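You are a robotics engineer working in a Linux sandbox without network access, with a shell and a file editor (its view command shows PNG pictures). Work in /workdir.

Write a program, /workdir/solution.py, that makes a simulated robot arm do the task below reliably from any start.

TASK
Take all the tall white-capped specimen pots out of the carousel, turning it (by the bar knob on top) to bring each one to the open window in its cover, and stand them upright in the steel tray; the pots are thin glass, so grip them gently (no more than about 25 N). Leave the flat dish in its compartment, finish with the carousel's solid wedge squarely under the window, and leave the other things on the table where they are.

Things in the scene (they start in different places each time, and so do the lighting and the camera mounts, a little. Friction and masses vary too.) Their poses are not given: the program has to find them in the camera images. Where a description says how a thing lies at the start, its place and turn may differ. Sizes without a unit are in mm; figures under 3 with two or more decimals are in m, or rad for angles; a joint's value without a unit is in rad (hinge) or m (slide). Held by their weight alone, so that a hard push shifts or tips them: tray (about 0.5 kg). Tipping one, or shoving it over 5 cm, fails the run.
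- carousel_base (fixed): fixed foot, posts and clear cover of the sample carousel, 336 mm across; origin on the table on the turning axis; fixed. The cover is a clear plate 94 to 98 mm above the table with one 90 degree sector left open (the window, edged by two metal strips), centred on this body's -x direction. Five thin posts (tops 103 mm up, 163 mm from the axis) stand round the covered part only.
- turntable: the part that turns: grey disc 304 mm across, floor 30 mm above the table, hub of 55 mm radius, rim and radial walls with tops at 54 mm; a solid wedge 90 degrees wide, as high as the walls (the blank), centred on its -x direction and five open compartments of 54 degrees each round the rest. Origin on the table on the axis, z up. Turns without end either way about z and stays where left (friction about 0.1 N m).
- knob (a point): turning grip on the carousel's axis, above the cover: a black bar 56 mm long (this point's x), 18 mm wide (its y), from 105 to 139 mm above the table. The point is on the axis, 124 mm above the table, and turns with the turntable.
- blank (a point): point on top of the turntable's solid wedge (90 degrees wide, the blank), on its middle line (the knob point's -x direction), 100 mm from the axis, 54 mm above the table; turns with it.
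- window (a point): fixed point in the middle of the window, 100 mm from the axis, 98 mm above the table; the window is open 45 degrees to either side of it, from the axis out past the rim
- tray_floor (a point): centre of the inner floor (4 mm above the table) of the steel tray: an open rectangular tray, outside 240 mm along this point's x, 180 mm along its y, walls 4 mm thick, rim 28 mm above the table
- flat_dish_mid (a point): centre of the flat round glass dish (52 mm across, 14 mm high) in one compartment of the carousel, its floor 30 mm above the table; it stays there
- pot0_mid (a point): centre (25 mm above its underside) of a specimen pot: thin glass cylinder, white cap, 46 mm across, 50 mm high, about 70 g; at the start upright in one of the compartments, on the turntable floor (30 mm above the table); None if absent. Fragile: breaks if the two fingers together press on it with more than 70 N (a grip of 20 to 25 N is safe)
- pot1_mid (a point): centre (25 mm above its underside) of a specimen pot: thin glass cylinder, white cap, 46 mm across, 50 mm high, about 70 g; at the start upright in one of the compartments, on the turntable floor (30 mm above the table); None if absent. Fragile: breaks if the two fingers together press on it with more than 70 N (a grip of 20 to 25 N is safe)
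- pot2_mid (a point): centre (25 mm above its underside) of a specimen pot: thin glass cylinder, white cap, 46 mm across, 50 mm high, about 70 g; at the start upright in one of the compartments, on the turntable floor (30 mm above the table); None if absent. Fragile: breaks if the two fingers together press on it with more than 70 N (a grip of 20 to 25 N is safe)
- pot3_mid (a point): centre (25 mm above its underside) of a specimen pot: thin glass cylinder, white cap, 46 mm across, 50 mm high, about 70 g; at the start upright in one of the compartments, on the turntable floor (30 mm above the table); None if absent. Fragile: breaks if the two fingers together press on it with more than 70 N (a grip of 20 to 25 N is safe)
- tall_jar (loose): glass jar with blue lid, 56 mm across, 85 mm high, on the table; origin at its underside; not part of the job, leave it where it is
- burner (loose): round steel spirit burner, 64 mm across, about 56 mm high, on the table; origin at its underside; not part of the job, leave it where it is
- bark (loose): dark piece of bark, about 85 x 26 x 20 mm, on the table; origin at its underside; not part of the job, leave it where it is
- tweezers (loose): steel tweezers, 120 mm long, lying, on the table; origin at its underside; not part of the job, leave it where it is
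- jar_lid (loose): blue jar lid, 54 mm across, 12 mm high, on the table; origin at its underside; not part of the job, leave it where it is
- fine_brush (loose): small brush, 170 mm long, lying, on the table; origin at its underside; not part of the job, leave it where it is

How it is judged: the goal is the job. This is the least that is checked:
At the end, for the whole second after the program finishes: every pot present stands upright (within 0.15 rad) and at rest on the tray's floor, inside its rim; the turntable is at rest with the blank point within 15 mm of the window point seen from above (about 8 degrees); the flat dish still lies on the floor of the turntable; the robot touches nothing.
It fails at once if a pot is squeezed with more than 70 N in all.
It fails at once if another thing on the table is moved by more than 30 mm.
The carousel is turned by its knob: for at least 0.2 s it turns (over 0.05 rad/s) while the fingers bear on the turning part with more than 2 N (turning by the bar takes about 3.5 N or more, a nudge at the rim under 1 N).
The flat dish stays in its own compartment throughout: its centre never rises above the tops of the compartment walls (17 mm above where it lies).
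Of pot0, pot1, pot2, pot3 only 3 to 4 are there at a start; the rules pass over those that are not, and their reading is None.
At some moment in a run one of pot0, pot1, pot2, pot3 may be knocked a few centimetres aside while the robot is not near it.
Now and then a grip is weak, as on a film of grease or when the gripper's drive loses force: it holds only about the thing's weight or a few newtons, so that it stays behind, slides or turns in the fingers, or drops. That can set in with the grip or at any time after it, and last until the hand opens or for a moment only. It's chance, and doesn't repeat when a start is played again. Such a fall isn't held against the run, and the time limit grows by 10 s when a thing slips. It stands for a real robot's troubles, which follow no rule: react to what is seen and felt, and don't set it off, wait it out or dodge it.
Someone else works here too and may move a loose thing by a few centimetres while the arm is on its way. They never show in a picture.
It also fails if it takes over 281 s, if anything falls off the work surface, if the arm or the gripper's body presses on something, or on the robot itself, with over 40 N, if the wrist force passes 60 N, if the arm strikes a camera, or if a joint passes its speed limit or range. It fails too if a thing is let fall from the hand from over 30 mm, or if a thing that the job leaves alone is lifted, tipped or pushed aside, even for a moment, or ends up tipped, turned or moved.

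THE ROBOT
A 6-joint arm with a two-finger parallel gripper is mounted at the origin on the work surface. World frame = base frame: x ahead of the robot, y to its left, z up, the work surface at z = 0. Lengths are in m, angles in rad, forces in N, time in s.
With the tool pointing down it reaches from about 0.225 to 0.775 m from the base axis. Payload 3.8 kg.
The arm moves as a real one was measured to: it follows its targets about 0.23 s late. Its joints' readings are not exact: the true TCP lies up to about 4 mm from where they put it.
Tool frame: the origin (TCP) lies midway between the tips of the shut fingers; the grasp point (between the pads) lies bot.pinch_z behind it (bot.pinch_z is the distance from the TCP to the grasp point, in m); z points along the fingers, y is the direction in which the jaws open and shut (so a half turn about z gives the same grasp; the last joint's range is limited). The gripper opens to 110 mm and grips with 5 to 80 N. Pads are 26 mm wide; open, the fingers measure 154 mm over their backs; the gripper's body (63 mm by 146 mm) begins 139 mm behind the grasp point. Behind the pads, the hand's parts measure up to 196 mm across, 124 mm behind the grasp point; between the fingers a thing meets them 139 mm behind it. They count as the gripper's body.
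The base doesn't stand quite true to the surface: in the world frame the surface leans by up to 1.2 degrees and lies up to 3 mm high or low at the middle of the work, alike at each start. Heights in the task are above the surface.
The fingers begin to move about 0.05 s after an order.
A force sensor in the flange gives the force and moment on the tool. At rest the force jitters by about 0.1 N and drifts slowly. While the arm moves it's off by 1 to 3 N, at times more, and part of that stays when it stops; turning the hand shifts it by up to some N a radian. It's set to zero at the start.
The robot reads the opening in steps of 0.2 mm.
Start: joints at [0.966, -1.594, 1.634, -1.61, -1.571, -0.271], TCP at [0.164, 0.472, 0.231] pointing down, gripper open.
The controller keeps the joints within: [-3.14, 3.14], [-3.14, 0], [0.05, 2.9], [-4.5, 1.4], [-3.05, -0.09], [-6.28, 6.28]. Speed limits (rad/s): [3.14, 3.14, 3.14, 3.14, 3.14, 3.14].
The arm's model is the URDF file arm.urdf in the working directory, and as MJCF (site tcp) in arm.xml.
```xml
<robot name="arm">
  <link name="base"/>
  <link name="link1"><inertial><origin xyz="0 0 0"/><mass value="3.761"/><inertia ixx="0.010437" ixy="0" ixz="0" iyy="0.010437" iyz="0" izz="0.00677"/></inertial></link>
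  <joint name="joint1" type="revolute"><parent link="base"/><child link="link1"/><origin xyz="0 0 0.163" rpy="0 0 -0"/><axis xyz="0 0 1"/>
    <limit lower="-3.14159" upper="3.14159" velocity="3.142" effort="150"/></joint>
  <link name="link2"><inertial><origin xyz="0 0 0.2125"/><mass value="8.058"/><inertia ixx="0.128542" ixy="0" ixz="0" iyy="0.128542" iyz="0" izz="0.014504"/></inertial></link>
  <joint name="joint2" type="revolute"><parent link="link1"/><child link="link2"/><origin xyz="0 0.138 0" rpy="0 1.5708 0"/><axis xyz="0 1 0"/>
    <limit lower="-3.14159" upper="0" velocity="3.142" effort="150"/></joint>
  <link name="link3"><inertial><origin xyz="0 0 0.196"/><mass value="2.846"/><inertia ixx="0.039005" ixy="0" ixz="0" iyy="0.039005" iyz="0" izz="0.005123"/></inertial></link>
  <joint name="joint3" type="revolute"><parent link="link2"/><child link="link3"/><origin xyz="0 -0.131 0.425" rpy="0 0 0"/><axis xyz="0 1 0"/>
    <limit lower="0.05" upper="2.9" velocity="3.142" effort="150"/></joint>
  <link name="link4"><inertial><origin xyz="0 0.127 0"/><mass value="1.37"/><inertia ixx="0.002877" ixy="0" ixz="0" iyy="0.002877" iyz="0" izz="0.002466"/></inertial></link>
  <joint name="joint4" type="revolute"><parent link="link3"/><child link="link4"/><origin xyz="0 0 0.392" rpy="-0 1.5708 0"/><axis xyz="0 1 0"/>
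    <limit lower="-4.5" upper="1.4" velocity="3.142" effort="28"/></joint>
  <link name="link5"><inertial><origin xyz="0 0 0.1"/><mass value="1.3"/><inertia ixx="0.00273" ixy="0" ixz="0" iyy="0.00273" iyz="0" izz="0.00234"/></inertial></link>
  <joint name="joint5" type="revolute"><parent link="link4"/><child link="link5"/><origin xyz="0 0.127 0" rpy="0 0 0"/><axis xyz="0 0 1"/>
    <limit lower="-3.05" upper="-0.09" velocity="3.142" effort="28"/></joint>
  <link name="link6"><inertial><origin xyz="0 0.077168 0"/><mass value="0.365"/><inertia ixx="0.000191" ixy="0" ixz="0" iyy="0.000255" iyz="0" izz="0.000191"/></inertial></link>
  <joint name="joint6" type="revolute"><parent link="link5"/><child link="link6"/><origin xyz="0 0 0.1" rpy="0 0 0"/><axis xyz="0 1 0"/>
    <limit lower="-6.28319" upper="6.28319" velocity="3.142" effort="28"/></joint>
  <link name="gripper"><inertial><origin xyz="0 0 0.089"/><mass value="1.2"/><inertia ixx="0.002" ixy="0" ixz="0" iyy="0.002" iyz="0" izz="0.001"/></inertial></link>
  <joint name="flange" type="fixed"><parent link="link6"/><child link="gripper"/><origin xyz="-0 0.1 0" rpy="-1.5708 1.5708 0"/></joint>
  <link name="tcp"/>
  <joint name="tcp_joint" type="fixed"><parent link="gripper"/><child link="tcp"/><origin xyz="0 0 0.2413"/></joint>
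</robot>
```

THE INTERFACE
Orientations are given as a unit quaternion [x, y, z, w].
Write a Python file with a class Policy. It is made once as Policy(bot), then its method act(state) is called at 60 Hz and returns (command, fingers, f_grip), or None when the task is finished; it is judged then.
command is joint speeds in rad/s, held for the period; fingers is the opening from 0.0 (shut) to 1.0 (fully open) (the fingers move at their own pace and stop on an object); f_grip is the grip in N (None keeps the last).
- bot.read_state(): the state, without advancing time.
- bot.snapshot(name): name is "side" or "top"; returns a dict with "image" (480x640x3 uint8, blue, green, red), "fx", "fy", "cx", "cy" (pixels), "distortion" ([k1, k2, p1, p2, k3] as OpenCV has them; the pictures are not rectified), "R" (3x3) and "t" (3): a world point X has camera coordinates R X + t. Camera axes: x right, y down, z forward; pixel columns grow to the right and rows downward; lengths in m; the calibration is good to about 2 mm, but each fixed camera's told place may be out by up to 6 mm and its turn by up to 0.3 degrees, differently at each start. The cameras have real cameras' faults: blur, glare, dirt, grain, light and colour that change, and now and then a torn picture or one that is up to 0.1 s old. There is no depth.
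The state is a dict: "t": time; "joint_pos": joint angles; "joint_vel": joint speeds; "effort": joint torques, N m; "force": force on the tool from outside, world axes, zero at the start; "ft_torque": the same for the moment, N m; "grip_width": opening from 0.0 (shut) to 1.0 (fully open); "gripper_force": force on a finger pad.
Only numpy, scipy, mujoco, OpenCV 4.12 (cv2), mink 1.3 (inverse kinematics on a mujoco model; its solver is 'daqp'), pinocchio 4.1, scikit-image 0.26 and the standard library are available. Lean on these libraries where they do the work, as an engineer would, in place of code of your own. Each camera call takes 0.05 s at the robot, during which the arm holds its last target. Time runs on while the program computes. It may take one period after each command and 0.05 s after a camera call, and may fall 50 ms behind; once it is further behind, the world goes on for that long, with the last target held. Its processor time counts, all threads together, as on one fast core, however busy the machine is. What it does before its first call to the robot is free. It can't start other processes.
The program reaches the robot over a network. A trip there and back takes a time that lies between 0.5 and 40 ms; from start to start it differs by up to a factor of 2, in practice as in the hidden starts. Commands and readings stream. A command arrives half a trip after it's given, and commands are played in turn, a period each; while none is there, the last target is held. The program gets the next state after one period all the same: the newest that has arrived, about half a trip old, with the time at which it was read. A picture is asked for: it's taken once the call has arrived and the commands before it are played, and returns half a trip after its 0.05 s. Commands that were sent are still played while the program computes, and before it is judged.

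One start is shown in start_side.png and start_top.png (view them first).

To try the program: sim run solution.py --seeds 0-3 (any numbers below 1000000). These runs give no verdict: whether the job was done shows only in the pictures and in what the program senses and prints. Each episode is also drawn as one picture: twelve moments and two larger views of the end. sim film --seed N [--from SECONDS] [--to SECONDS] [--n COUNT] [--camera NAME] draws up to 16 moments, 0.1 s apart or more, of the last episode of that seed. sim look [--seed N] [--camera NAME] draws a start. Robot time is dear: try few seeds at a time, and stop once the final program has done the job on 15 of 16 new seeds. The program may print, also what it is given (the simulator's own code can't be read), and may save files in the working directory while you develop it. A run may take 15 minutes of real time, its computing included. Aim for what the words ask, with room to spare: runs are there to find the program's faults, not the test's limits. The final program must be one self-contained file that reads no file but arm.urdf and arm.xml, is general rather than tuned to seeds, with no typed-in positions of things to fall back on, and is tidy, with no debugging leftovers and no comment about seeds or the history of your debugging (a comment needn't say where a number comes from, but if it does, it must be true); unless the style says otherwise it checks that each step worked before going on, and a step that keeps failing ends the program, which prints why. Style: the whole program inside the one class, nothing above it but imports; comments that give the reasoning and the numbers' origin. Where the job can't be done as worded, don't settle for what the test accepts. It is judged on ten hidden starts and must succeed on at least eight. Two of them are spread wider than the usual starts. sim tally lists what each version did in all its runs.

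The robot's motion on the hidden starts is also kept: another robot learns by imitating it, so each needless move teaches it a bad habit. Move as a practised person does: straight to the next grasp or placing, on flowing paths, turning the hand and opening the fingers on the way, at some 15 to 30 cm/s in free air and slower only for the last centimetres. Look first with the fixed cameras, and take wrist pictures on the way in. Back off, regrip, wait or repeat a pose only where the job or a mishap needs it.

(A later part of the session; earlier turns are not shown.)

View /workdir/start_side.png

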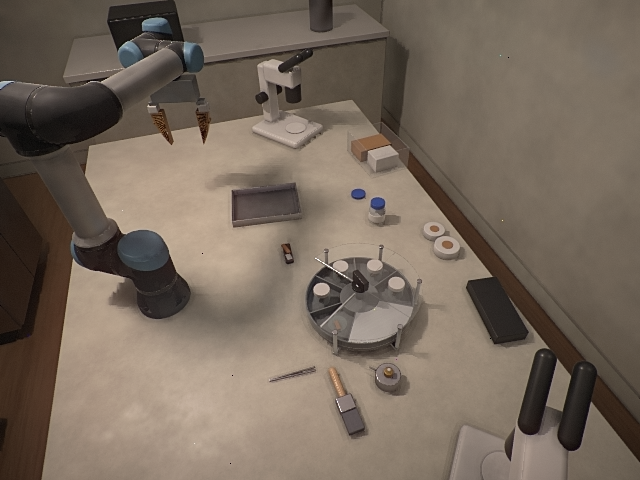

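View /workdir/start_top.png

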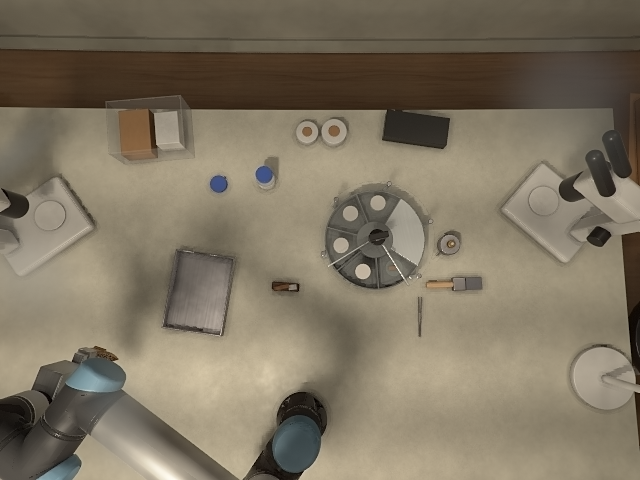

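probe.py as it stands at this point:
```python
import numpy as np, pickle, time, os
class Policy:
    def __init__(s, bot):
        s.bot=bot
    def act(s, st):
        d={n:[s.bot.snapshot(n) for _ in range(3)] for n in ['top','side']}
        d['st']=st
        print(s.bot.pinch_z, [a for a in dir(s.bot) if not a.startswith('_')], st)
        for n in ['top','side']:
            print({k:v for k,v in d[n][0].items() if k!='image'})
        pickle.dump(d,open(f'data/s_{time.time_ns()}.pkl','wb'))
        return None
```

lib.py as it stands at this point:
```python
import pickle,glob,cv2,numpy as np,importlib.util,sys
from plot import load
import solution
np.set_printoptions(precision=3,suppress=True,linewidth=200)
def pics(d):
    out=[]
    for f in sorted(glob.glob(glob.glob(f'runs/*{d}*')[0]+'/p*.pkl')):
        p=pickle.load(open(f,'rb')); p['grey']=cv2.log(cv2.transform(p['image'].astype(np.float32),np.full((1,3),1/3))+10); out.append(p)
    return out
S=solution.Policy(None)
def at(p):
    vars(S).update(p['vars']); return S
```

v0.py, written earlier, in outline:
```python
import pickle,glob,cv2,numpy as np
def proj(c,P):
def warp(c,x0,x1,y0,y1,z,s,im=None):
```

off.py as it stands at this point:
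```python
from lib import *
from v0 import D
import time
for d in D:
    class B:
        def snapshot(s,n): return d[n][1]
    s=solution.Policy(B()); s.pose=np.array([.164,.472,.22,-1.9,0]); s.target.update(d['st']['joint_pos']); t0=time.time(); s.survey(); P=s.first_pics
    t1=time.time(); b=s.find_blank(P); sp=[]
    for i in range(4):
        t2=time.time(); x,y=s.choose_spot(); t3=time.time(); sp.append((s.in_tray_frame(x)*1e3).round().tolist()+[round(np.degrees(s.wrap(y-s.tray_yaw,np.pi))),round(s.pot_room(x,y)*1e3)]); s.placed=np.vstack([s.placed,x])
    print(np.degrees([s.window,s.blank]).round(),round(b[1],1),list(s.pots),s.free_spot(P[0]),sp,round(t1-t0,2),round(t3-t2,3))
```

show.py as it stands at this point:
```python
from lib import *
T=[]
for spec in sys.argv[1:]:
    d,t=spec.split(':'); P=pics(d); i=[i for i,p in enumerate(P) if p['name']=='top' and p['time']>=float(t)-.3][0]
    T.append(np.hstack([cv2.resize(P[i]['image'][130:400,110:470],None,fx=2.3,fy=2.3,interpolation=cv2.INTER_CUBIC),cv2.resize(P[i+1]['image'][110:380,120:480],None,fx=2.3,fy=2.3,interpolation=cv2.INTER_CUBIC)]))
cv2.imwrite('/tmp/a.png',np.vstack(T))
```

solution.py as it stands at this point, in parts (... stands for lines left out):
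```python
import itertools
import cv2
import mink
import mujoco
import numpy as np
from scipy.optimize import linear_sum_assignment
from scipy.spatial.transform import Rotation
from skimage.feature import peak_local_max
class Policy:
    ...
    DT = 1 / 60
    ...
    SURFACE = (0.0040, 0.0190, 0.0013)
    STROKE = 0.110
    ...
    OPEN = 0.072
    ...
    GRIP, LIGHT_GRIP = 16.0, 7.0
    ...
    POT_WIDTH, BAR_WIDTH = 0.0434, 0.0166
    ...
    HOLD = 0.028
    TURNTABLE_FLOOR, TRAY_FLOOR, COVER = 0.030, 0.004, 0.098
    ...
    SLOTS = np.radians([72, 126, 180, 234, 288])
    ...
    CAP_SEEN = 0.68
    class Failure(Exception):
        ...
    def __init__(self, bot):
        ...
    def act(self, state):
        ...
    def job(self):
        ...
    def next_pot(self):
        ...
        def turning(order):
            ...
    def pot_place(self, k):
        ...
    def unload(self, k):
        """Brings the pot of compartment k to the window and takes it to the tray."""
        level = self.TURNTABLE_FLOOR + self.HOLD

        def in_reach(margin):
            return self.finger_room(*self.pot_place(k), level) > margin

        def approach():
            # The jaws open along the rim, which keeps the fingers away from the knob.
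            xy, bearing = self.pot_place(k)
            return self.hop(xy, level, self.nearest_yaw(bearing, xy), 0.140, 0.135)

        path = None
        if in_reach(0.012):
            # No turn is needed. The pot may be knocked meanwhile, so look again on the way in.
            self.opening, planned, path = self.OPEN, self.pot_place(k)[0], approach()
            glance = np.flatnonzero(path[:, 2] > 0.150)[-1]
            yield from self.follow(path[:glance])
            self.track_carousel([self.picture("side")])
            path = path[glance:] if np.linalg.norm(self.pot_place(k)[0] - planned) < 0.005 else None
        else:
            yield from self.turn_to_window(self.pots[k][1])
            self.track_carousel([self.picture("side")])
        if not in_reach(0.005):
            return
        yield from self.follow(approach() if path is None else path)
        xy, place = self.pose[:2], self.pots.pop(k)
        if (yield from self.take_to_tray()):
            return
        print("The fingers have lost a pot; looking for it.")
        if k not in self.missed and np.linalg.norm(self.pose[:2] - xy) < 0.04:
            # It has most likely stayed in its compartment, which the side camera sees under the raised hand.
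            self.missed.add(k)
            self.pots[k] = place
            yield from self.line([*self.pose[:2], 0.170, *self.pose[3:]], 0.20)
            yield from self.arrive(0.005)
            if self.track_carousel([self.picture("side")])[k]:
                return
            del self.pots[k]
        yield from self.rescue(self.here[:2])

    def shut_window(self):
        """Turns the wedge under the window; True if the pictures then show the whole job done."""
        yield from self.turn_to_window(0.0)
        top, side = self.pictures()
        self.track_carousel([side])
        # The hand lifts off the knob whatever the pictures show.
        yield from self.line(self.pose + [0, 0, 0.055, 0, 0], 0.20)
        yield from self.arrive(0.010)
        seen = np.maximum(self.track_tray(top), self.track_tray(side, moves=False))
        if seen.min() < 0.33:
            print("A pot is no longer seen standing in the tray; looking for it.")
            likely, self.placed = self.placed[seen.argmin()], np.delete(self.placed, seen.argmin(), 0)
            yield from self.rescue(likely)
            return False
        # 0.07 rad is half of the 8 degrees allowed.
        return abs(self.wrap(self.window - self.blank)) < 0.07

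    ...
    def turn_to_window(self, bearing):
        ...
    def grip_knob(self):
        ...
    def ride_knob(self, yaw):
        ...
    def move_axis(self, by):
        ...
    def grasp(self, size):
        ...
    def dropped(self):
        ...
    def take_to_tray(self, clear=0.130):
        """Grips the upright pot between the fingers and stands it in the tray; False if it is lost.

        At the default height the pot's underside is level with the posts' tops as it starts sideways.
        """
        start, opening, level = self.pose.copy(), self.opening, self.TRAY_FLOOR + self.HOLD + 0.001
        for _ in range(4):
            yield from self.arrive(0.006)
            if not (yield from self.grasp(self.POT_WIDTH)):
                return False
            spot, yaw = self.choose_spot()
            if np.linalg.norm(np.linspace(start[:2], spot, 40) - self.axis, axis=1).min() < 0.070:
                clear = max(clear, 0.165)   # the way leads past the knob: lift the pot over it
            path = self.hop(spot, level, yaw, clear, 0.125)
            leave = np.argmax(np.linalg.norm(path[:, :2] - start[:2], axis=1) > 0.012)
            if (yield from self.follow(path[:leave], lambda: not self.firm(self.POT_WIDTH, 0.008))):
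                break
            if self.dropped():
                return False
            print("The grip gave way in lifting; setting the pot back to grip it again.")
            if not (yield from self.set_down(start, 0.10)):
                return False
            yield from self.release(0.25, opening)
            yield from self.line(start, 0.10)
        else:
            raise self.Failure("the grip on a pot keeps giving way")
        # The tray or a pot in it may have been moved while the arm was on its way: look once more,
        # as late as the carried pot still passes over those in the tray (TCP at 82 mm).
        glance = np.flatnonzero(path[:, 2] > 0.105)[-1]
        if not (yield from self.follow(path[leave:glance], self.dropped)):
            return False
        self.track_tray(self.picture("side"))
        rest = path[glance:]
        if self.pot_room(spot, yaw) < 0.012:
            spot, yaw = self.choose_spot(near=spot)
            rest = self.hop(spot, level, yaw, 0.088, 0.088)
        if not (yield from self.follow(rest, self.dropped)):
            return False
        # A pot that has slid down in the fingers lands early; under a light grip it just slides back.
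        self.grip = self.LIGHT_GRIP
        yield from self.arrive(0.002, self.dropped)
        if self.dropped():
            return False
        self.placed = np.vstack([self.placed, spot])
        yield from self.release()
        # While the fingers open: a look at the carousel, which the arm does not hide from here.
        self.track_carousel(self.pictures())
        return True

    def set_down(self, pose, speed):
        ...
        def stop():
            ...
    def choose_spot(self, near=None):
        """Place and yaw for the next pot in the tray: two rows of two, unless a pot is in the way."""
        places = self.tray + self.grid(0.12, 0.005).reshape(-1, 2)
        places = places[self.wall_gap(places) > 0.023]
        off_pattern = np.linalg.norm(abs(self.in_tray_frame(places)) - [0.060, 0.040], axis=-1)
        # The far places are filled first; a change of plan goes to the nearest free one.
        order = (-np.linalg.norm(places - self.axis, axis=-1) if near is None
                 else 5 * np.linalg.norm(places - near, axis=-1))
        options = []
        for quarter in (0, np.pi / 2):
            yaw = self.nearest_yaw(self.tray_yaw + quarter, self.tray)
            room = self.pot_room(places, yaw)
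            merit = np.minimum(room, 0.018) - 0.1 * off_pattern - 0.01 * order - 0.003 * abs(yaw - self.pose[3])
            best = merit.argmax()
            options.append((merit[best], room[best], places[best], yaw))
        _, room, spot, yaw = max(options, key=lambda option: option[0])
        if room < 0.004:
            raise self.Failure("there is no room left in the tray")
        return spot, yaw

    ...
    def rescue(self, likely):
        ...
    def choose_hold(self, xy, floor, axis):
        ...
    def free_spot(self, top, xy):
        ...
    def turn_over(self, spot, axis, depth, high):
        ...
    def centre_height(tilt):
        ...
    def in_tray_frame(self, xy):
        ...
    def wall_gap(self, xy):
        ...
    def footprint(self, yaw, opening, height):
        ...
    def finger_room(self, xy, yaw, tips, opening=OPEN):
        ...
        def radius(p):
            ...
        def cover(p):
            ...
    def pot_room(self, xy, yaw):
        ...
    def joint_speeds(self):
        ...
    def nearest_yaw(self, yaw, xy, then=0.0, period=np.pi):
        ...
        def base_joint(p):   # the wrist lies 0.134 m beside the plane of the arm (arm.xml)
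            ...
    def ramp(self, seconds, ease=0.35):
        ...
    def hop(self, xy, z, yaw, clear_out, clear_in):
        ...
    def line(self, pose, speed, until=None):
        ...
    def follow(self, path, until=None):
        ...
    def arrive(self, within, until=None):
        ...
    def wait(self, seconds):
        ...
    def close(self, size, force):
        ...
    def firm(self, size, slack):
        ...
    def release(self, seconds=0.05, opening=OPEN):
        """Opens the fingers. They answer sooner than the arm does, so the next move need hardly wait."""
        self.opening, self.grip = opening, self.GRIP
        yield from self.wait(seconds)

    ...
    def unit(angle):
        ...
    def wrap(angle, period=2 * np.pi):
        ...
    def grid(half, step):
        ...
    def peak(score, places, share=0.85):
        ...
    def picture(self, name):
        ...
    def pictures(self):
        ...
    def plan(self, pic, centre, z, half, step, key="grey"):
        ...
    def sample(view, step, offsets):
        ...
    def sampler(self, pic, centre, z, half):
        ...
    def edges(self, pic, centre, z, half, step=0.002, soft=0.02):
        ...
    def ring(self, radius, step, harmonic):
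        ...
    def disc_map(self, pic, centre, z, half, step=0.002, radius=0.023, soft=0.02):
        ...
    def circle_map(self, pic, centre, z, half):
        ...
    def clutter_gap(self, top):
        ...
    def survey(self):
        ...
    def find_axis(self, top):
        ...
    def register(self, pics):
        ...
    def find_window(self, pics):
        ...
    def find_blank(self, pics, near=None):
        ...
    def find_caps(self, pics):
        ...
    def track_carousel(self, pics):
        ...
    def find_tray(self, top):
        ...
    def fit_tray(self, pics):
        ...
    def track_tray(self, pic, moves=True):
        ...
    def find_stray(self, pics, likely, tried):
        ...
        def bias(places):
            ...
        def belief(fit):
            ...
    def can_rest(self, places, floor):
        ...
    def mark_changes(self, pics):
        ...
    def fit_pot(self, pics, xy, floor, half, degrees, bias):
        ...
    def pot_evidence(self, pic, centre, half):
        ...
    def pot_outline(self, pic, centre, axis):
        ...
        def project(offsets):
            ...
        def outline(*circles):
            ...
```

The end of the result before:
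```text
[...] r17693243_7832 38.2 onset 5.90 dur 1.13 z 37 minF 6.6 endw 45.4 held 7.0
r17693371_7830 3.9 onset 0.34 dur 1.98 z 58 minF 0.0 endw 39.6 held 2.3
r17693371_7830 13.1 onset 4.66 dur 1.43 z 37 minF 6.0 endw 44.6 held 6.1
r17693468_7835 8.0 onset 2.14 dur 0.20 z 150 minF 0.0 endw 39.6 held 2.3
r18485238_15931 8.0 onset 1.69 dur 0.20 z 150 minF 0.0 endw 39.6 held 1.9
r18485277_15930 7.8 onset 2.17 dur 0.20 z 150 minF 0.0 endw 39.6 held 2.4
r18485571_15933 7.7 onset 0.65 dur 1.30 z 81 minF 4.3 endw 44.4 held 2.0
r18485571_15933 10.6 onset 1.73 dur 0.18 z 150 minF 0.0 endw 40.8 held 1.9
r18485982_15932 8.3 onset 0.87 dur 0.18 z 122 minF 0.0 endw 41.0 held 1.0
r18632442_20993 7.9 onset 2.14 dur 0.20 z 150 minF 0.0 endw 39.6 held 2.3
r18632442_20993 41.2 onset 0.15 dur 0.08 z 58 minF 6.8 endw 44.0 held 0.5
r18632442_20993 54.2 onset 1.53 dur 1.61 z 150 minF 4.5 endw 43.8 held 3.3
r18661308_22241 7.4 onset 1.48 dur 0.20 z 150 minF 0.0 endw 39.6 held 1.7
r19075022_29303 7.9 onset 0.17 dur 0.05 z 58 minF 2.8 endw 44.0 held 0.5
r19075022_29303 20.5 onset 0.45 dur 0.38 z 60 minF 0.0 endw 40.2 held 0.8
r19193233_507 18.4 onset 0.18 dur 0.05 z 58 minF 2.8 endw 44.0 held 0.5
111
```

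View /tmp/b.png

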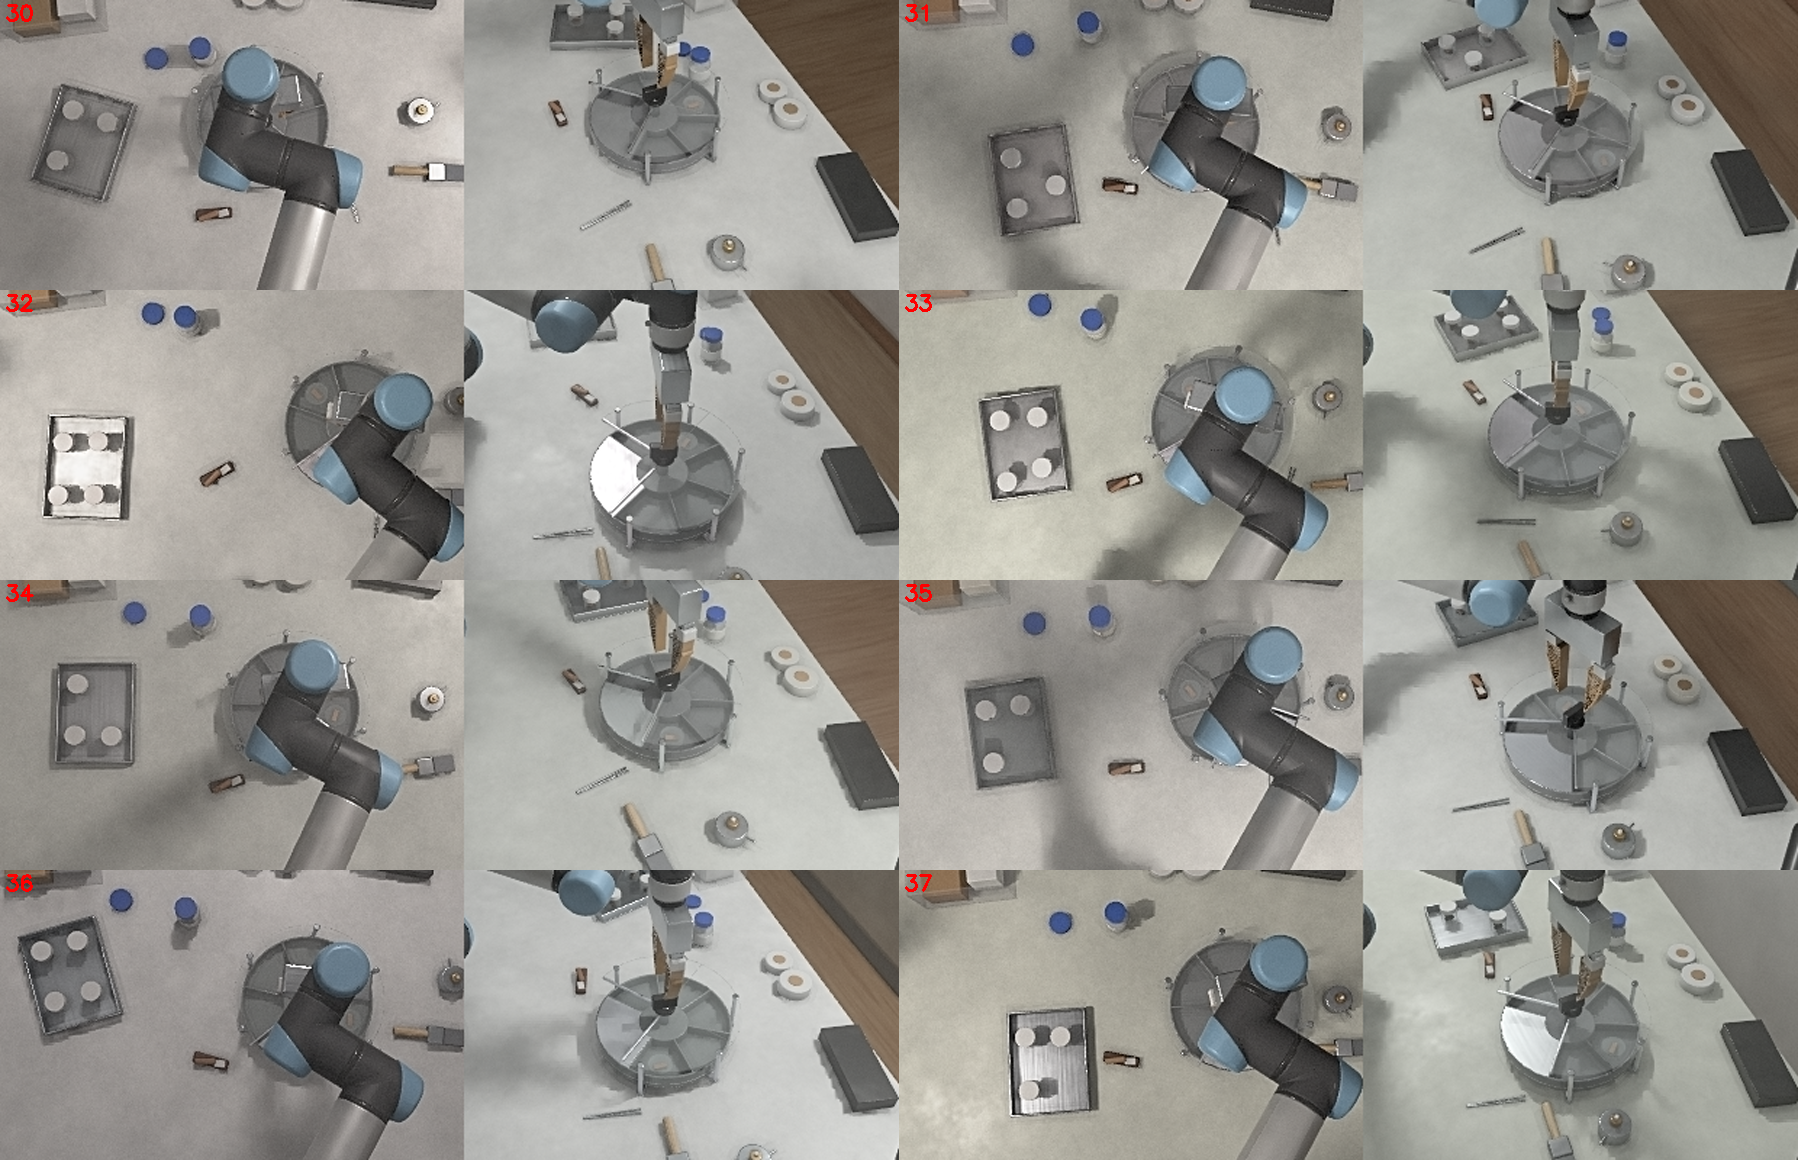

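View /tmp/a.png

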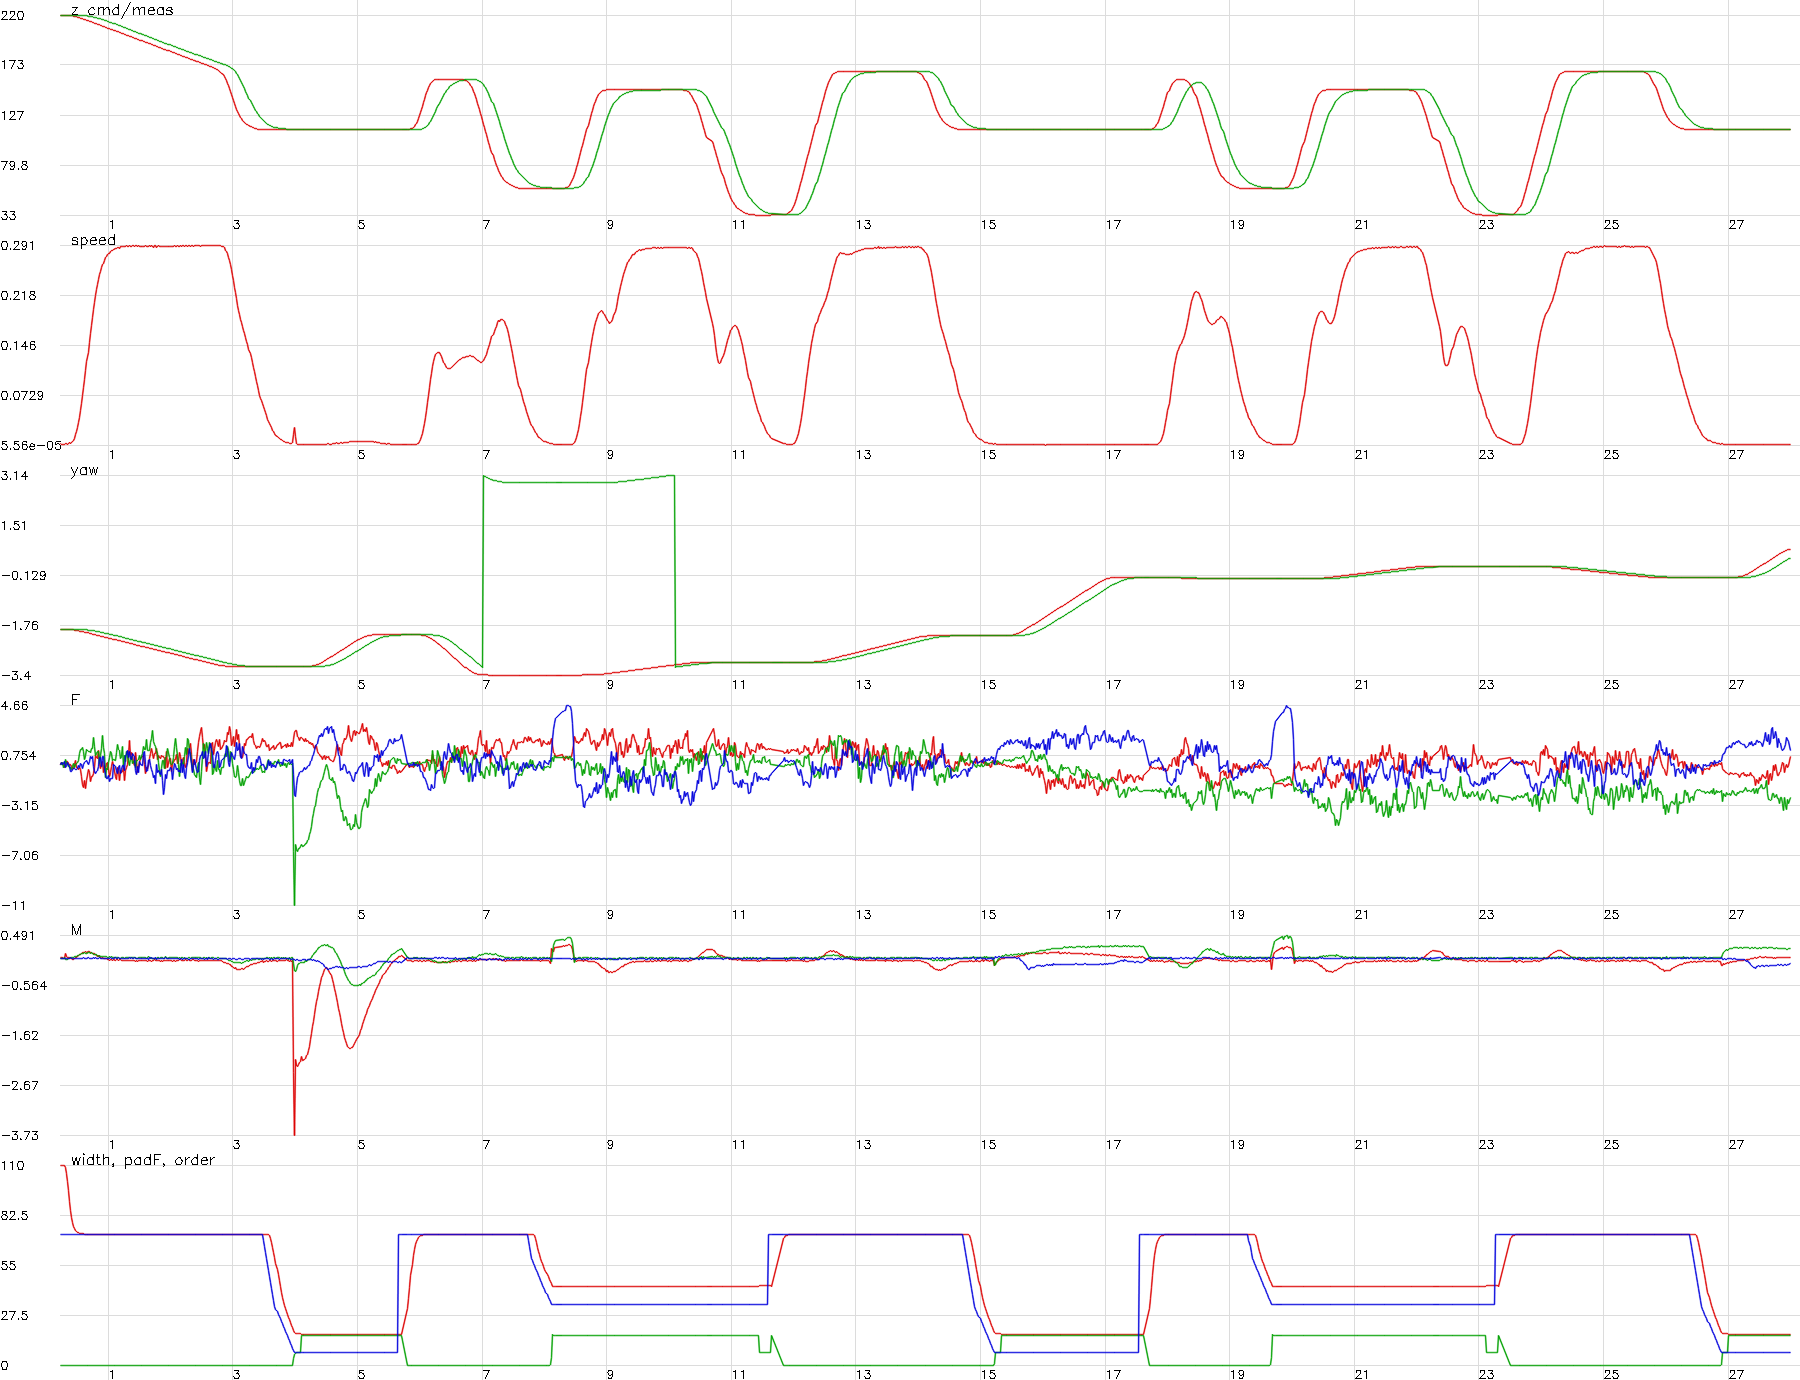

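```bash
cd /workdir; python3 - <<'E'
s=open('solution.py').read()
def rep(a,b):
    global s
    assert s.count(a)==1,(s.count(a),a)
    s=s.replace(a,b)
rep("self.opening, self.grip = opening, self.GRIP","self.opening = opening")
rep("self.TRAY_FLOOR + self.HOLD + 0.001","self.TRAY_FLOOR + self.HOLD + 0.0005")
rep("        if in_reach(0.012):\n","        if in_reach(0.012) or abs(self.wrap(self.pot_place(k)[1] - self.window)) < 0.03:\n")
rep('''        yield from self.turn_to_window(0.0)
        top, side = self.pictures()
        self.track_carousel([side])
        # The hand lifts off the knob whatever the pictures show.
        yield from self.line(self.pose + [0, 0, 0.055, 0, 0], 0.20)
''','''        def square():
            return abs(self.wrap(self.window - self.blank)) < 0.07   # half of the 8 degrees allowed

        if not square():
            yield from self.turn_to_window(0.0)
        top, side = self.pictures()
        self.track_carousel([side])
        # The hand lifts clear of the knob whatever the pictures show.
        yield from self.line([*self.pose[:2], max(self.pose[2], 0.165), *self.pose[3:]], 0.20)
''')
rep("if seen.min() < 0.33:","if not seen.all():")
rep('''        # 0.07 rad is half of the 8 degrees allowed.
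        return abs(self.wrap(self.window - self.blank)) < 0.07''','''        return square()''')
rep('''        places = places[self.wall_gap(places) > 0.023]
''','''        places = places[self.wall_gap(places) > 0.023]
        too_far = np.maximum(np.linalg.norm(places, axis=-1) - 0.775, 0)
''')
rep('''            merit = np.minimum(room, 0.018) - 0.1 * off_pattern - 0.01 * order - 0.003 * abs(yaw - self.pose[3])
''','''            merit = (np.minimum(room, 0.018) - 0.3 * too_far - 0.1 * off_pattern - 0.01 * order
                     - 0.003 * abs(yaw - self.pose[3]))
''')
open('solution.py','w').write(s)
E
mkdir -p old; mv data/s_* old/; sed -i 's/range(3)/range(2)/' probe.py; sim run probe.py --seeds 1000-1047 | grep -c ran
cat > off.py <<'E'
from lib import *
from v0 import D
T=[];A=[]
for n,d in enumerate(D):
  r=[]
  for f in (1,0):
    class B:
        def snapshot(s,n): return d[n][f]
    s=solution.Policy(B())
    try: s.survey()
    except s.Failure: print('FAIL',n,f); s.first_pics=s.pictures()
    r.append(np.r_[s.axis*1e3,s.tray*1e3,np.degrees([s.window,s.blank]),len(s.pots)])
  P=s.first_pics; c=s.find_caps(P)[:,0]
  A.append([s.find_axis(P[0])[1],s.find_tray(P[0])[2],s.find_window(P)[1],s.find_blank(P)[1],c[c>.68].min(),-c[c<.68].max(),*-abs(r[0]-r[1]),*r[0][:5],*-r[0][:5]])
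  im=cv2.normalize(s.plan(P[0],s.axis,.09,.18,.0018,'image'),None,0,255,cv2.NORM_MINMAX); f=lambda p:tuple((np.array(p)/.0018+100).round().astype(int))
  cv2.line(im,f(.06*s.unit(s.blank)),f(.14*s.unit(s.blank)),(0,255,0))
  for a in(-1,1): cv2.circle(im,f(.172*s.unit(s.window+a*.8)),2,(255,0,0),-1)
  for k in s.pots: cv2.circle(im,f(s.pot_place(k)[0]-s.axis),2,(0,0,255),-1)
  i2=cv2.normalize(s.plan(P[0],s.tray,.028,.18,.0036,'image'),None,0,255,cv2.NORM_MINMAX)
  for a in(-1,1):
      for b in(-1,1): cv2.circle(i2,tuple(((a*.12*s.unit(s.tray_yaw)+b*.09*s.unit(s.tray_yaw+np.pi/2))/.0036+50).round().astype(int)),1,(0,0,255),-1)
  T.append(np.hstack([im,np.vstack([i2,i2[:100]*0])]))
print(np.sort(A,0)[:3])
cv2.imwrite('/tmp/a.png',np.vstack([np.hstack(T[i:i+6]) for i in range(0,len(T),6)]))
E
python3 off.py
```

View /tmp/a.png

```text
48
[[   0.637    0.912    2.641    2.524    0.806   -0.528   -0.398   -0.396  -19.602   -7.537   -1.      -0.      -0.     477.174 -290.693  363.186  157.63   152.    -613.984  -10.441 -640.031
  -418.68  -208.   ]
 [   0.751    1.038    2.904    2.793    0.808   -0.524   -0.39    -0.38   -11.309   -3.392   -1.      -0.      -0.     489.517 -261.581  364.947  157.83   154.    -610.667   -9.523 -631.317
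  -403.276 -208.   ]
 [   0.754    1.08     3.207    2.855    0.836   -0.502   -0.332   -0.216   -2.986   -1.484   -1.      -0.      -0.     503.273 -246.806  381.513  171.194  154.    -602.682   12.678 -616.055
  -389.993 -208.   ]]
```

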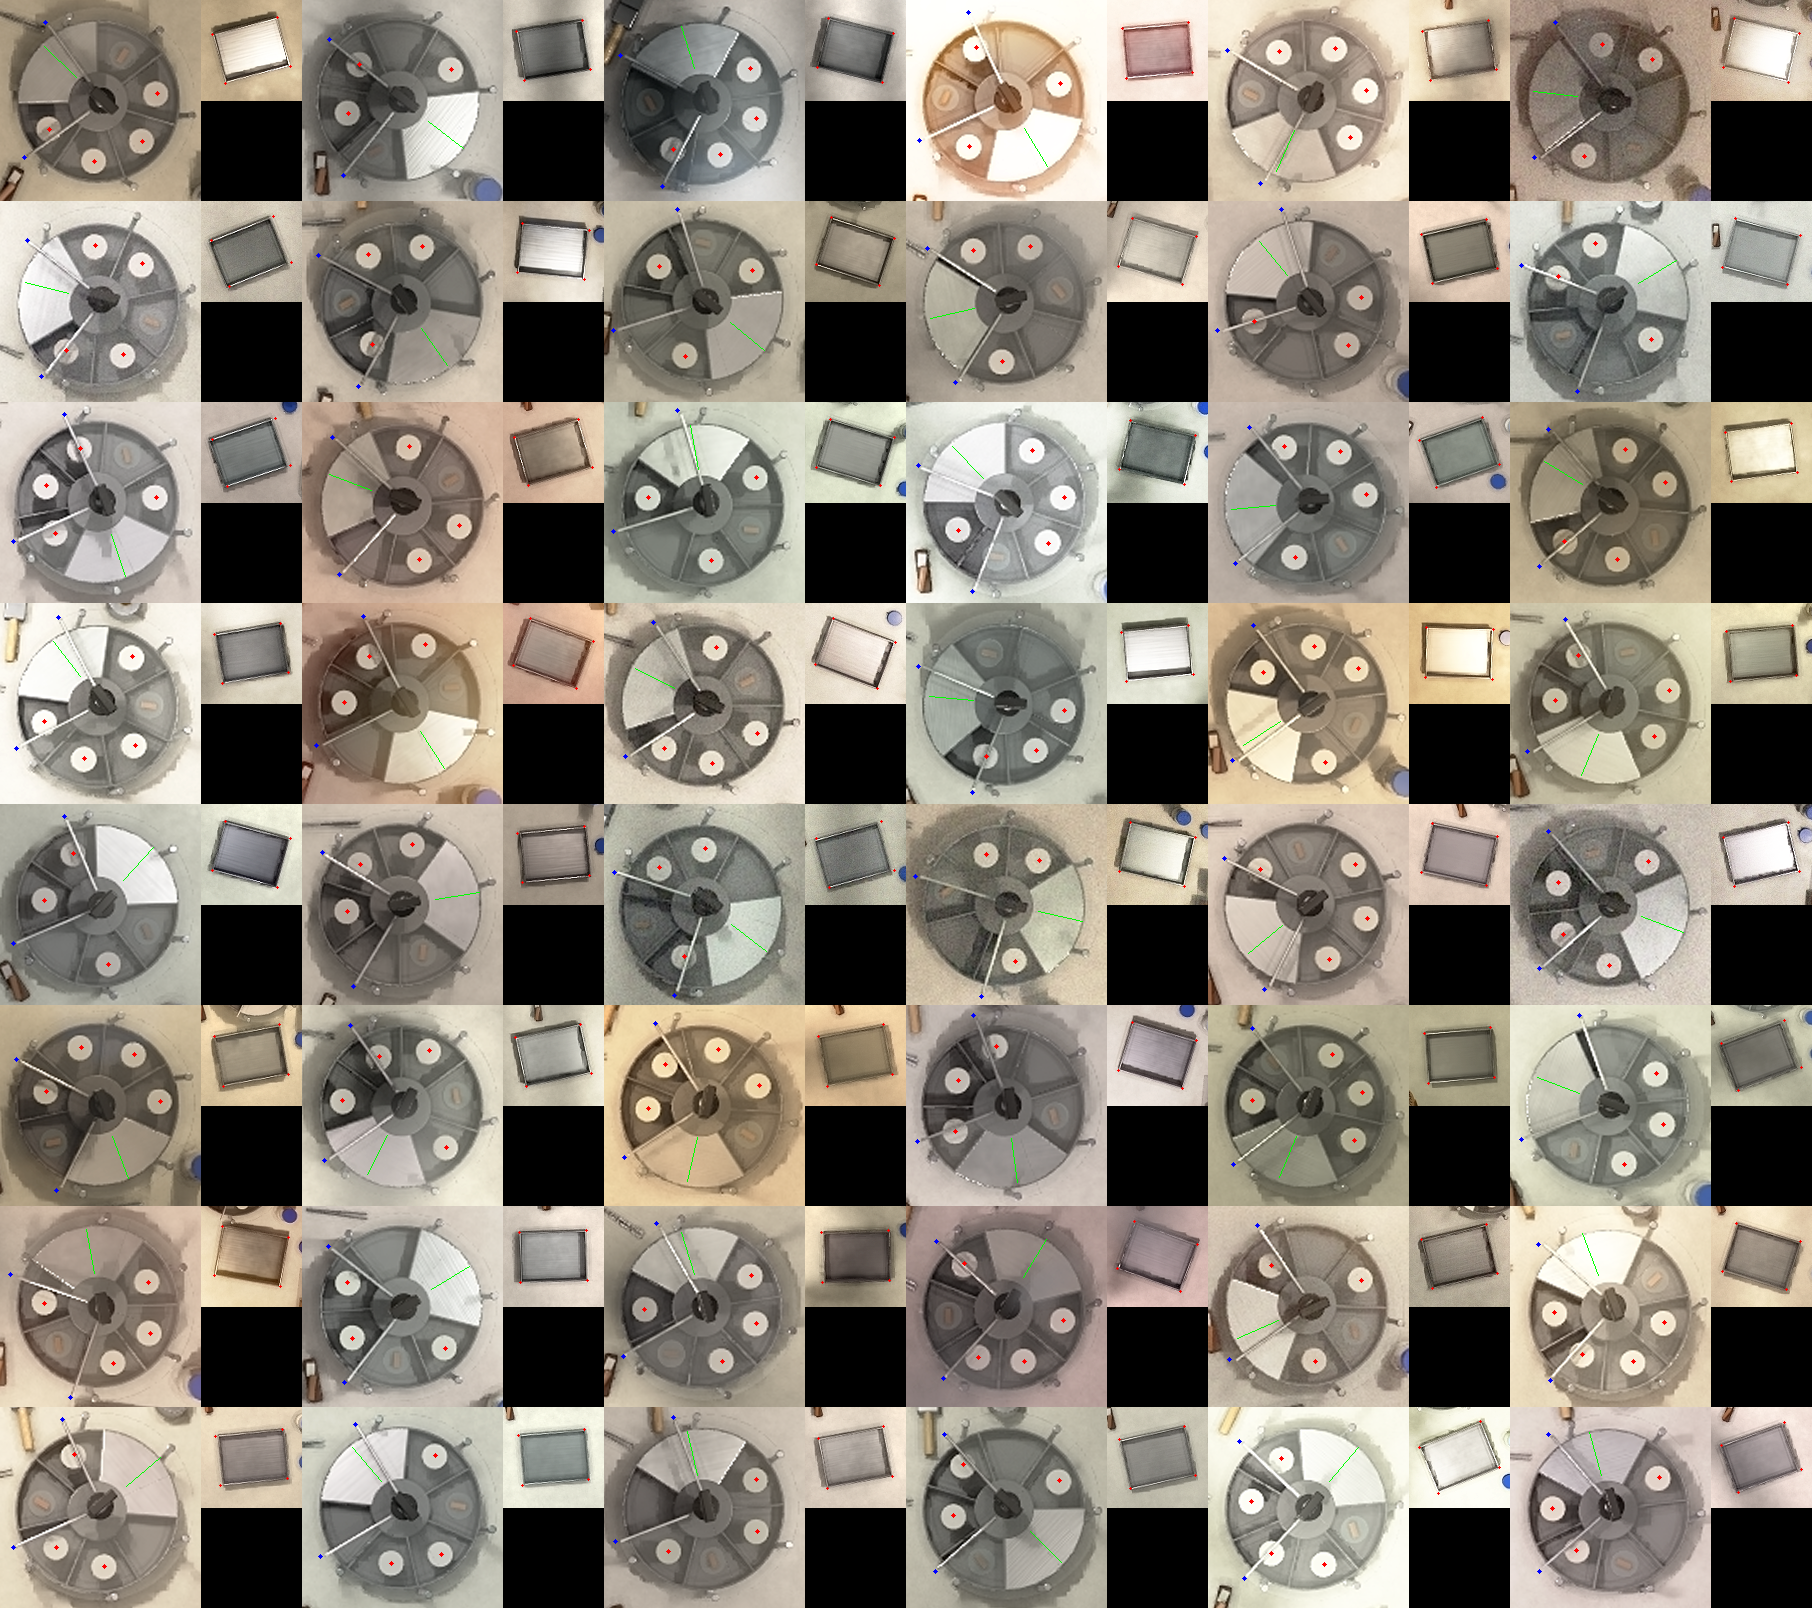

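```bash
cd /workdir; cp old/s_* data/; cat > t8.py <<'E'
from lib import *
from v0 import D
import pickle
SS=[]
for n,d in enumerate(D):
    class B:
        def snapshot(s,n): return d[n][0]
    s=solution.Policy(B()); s.survey(); SS.append({k:v for k,v in vars(s).items() if k in('axis','shift','tray','tray_yaw','first_pics','blank','window')})
pickle.dump(SS,open('/tmp/ss.pkl','wb'))
T=[]
for n in (24+6,24+12,24+26,24+16,24+42,24+46):
    vars(S).update(SS[n]); r=[]
    for p in S.first_pics:
        im=cv2.normalize(S.plan(p,S.tray,.028,.16,.0007,'image'),None,0,255,32); h=len(im)//2
        for a in(-1,1):
          for b in(-1,1): cv2.circle(im,tuple(((a*.12*S.unit(S.tray_yaw)+b*.09*S.unit(S.tray_yaw+np.pi/2))/.0007+h).round().astype(int)),2,(0,0,255),-1)
        r.append(im)
    T.append(np.hstack(r))
cv2.imwrite('/tmp/a.png',np.vstack([np.hstack(T[i:i+2]) for i in(0,2,4)]))
E
python3 t8.py
```

View /tmp/a.png

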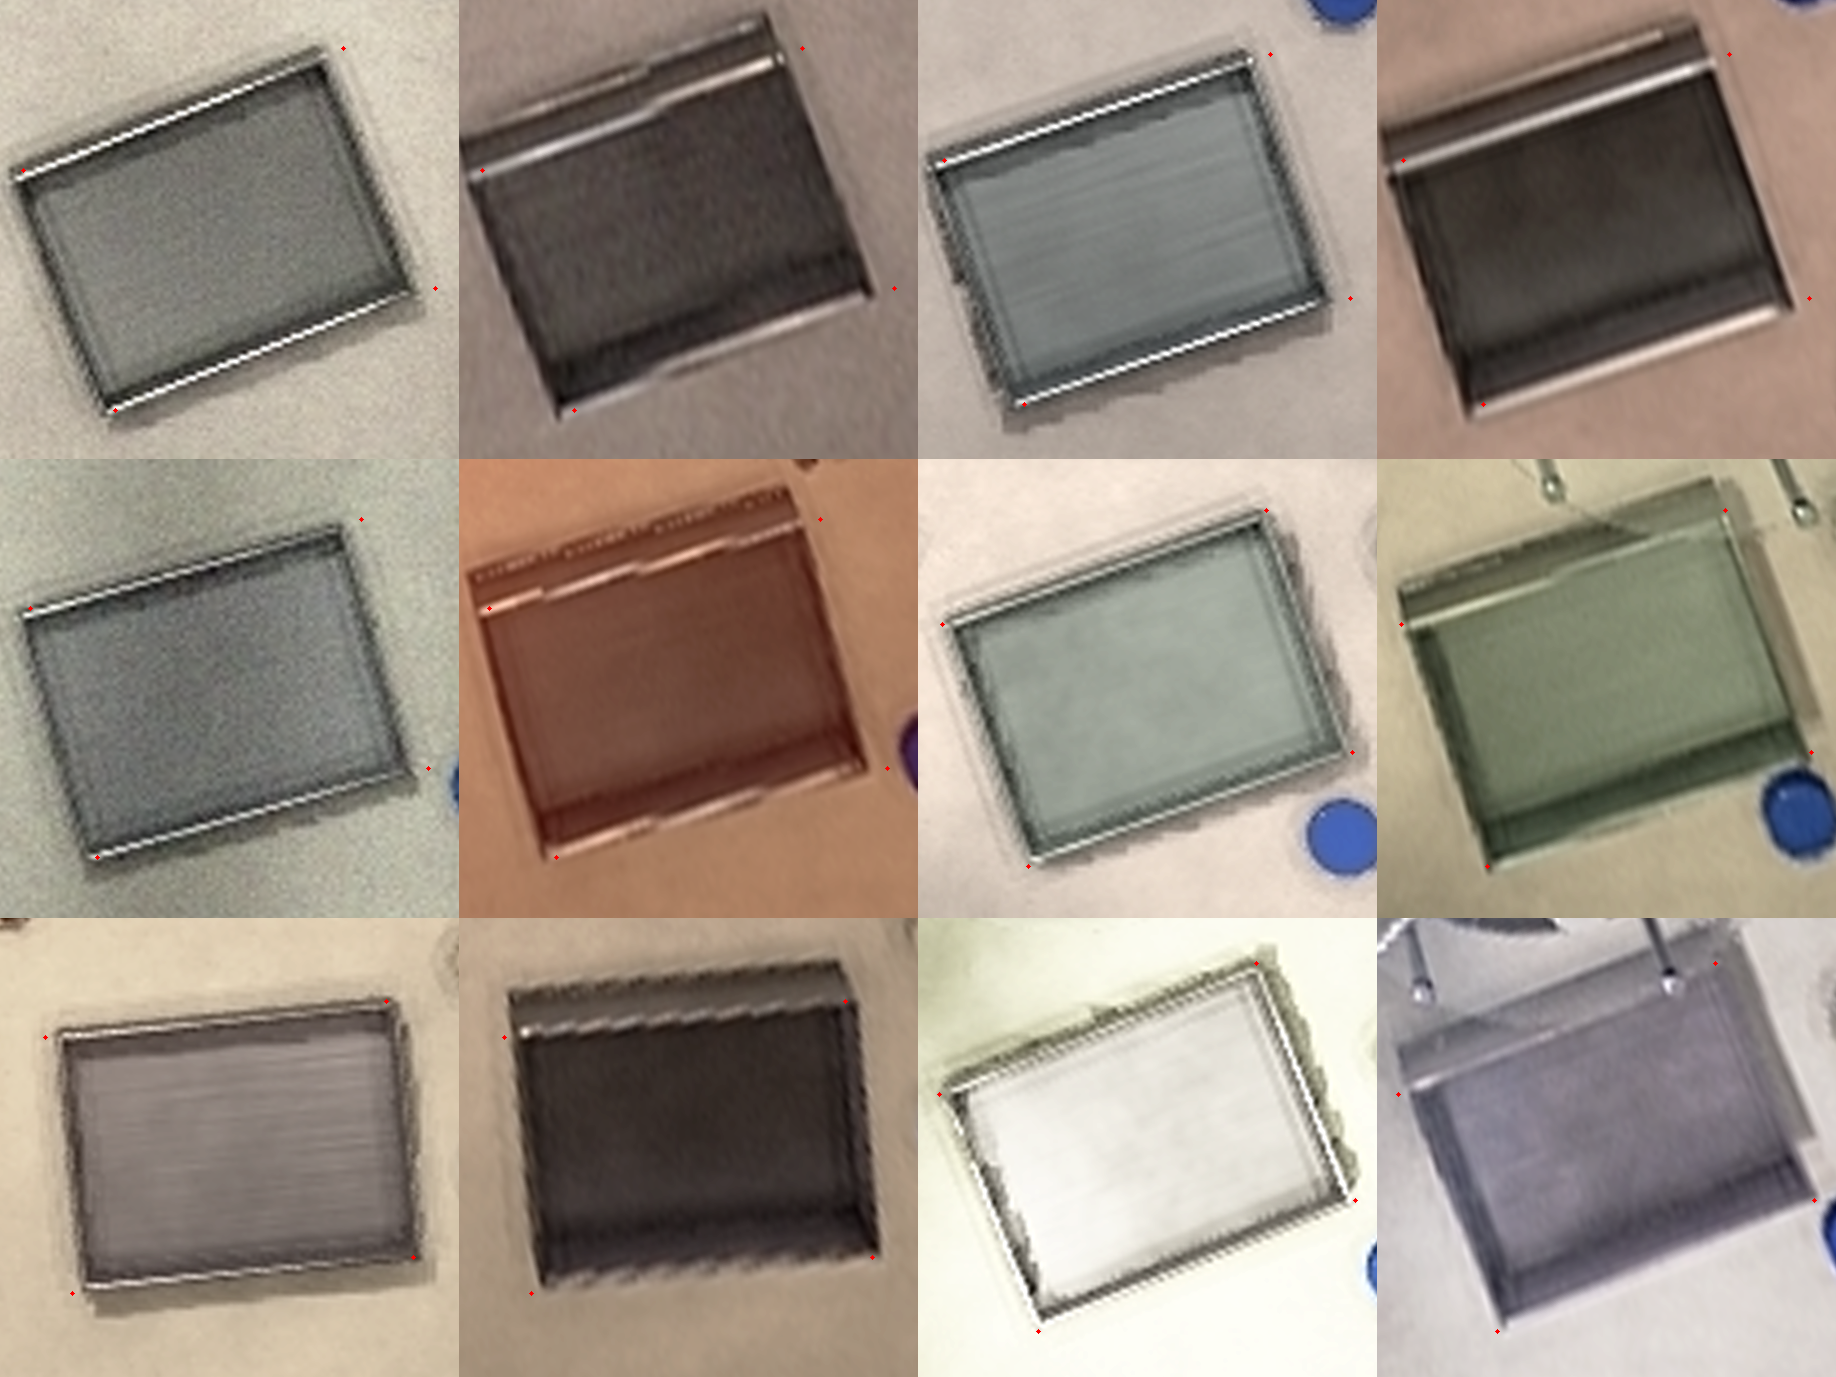

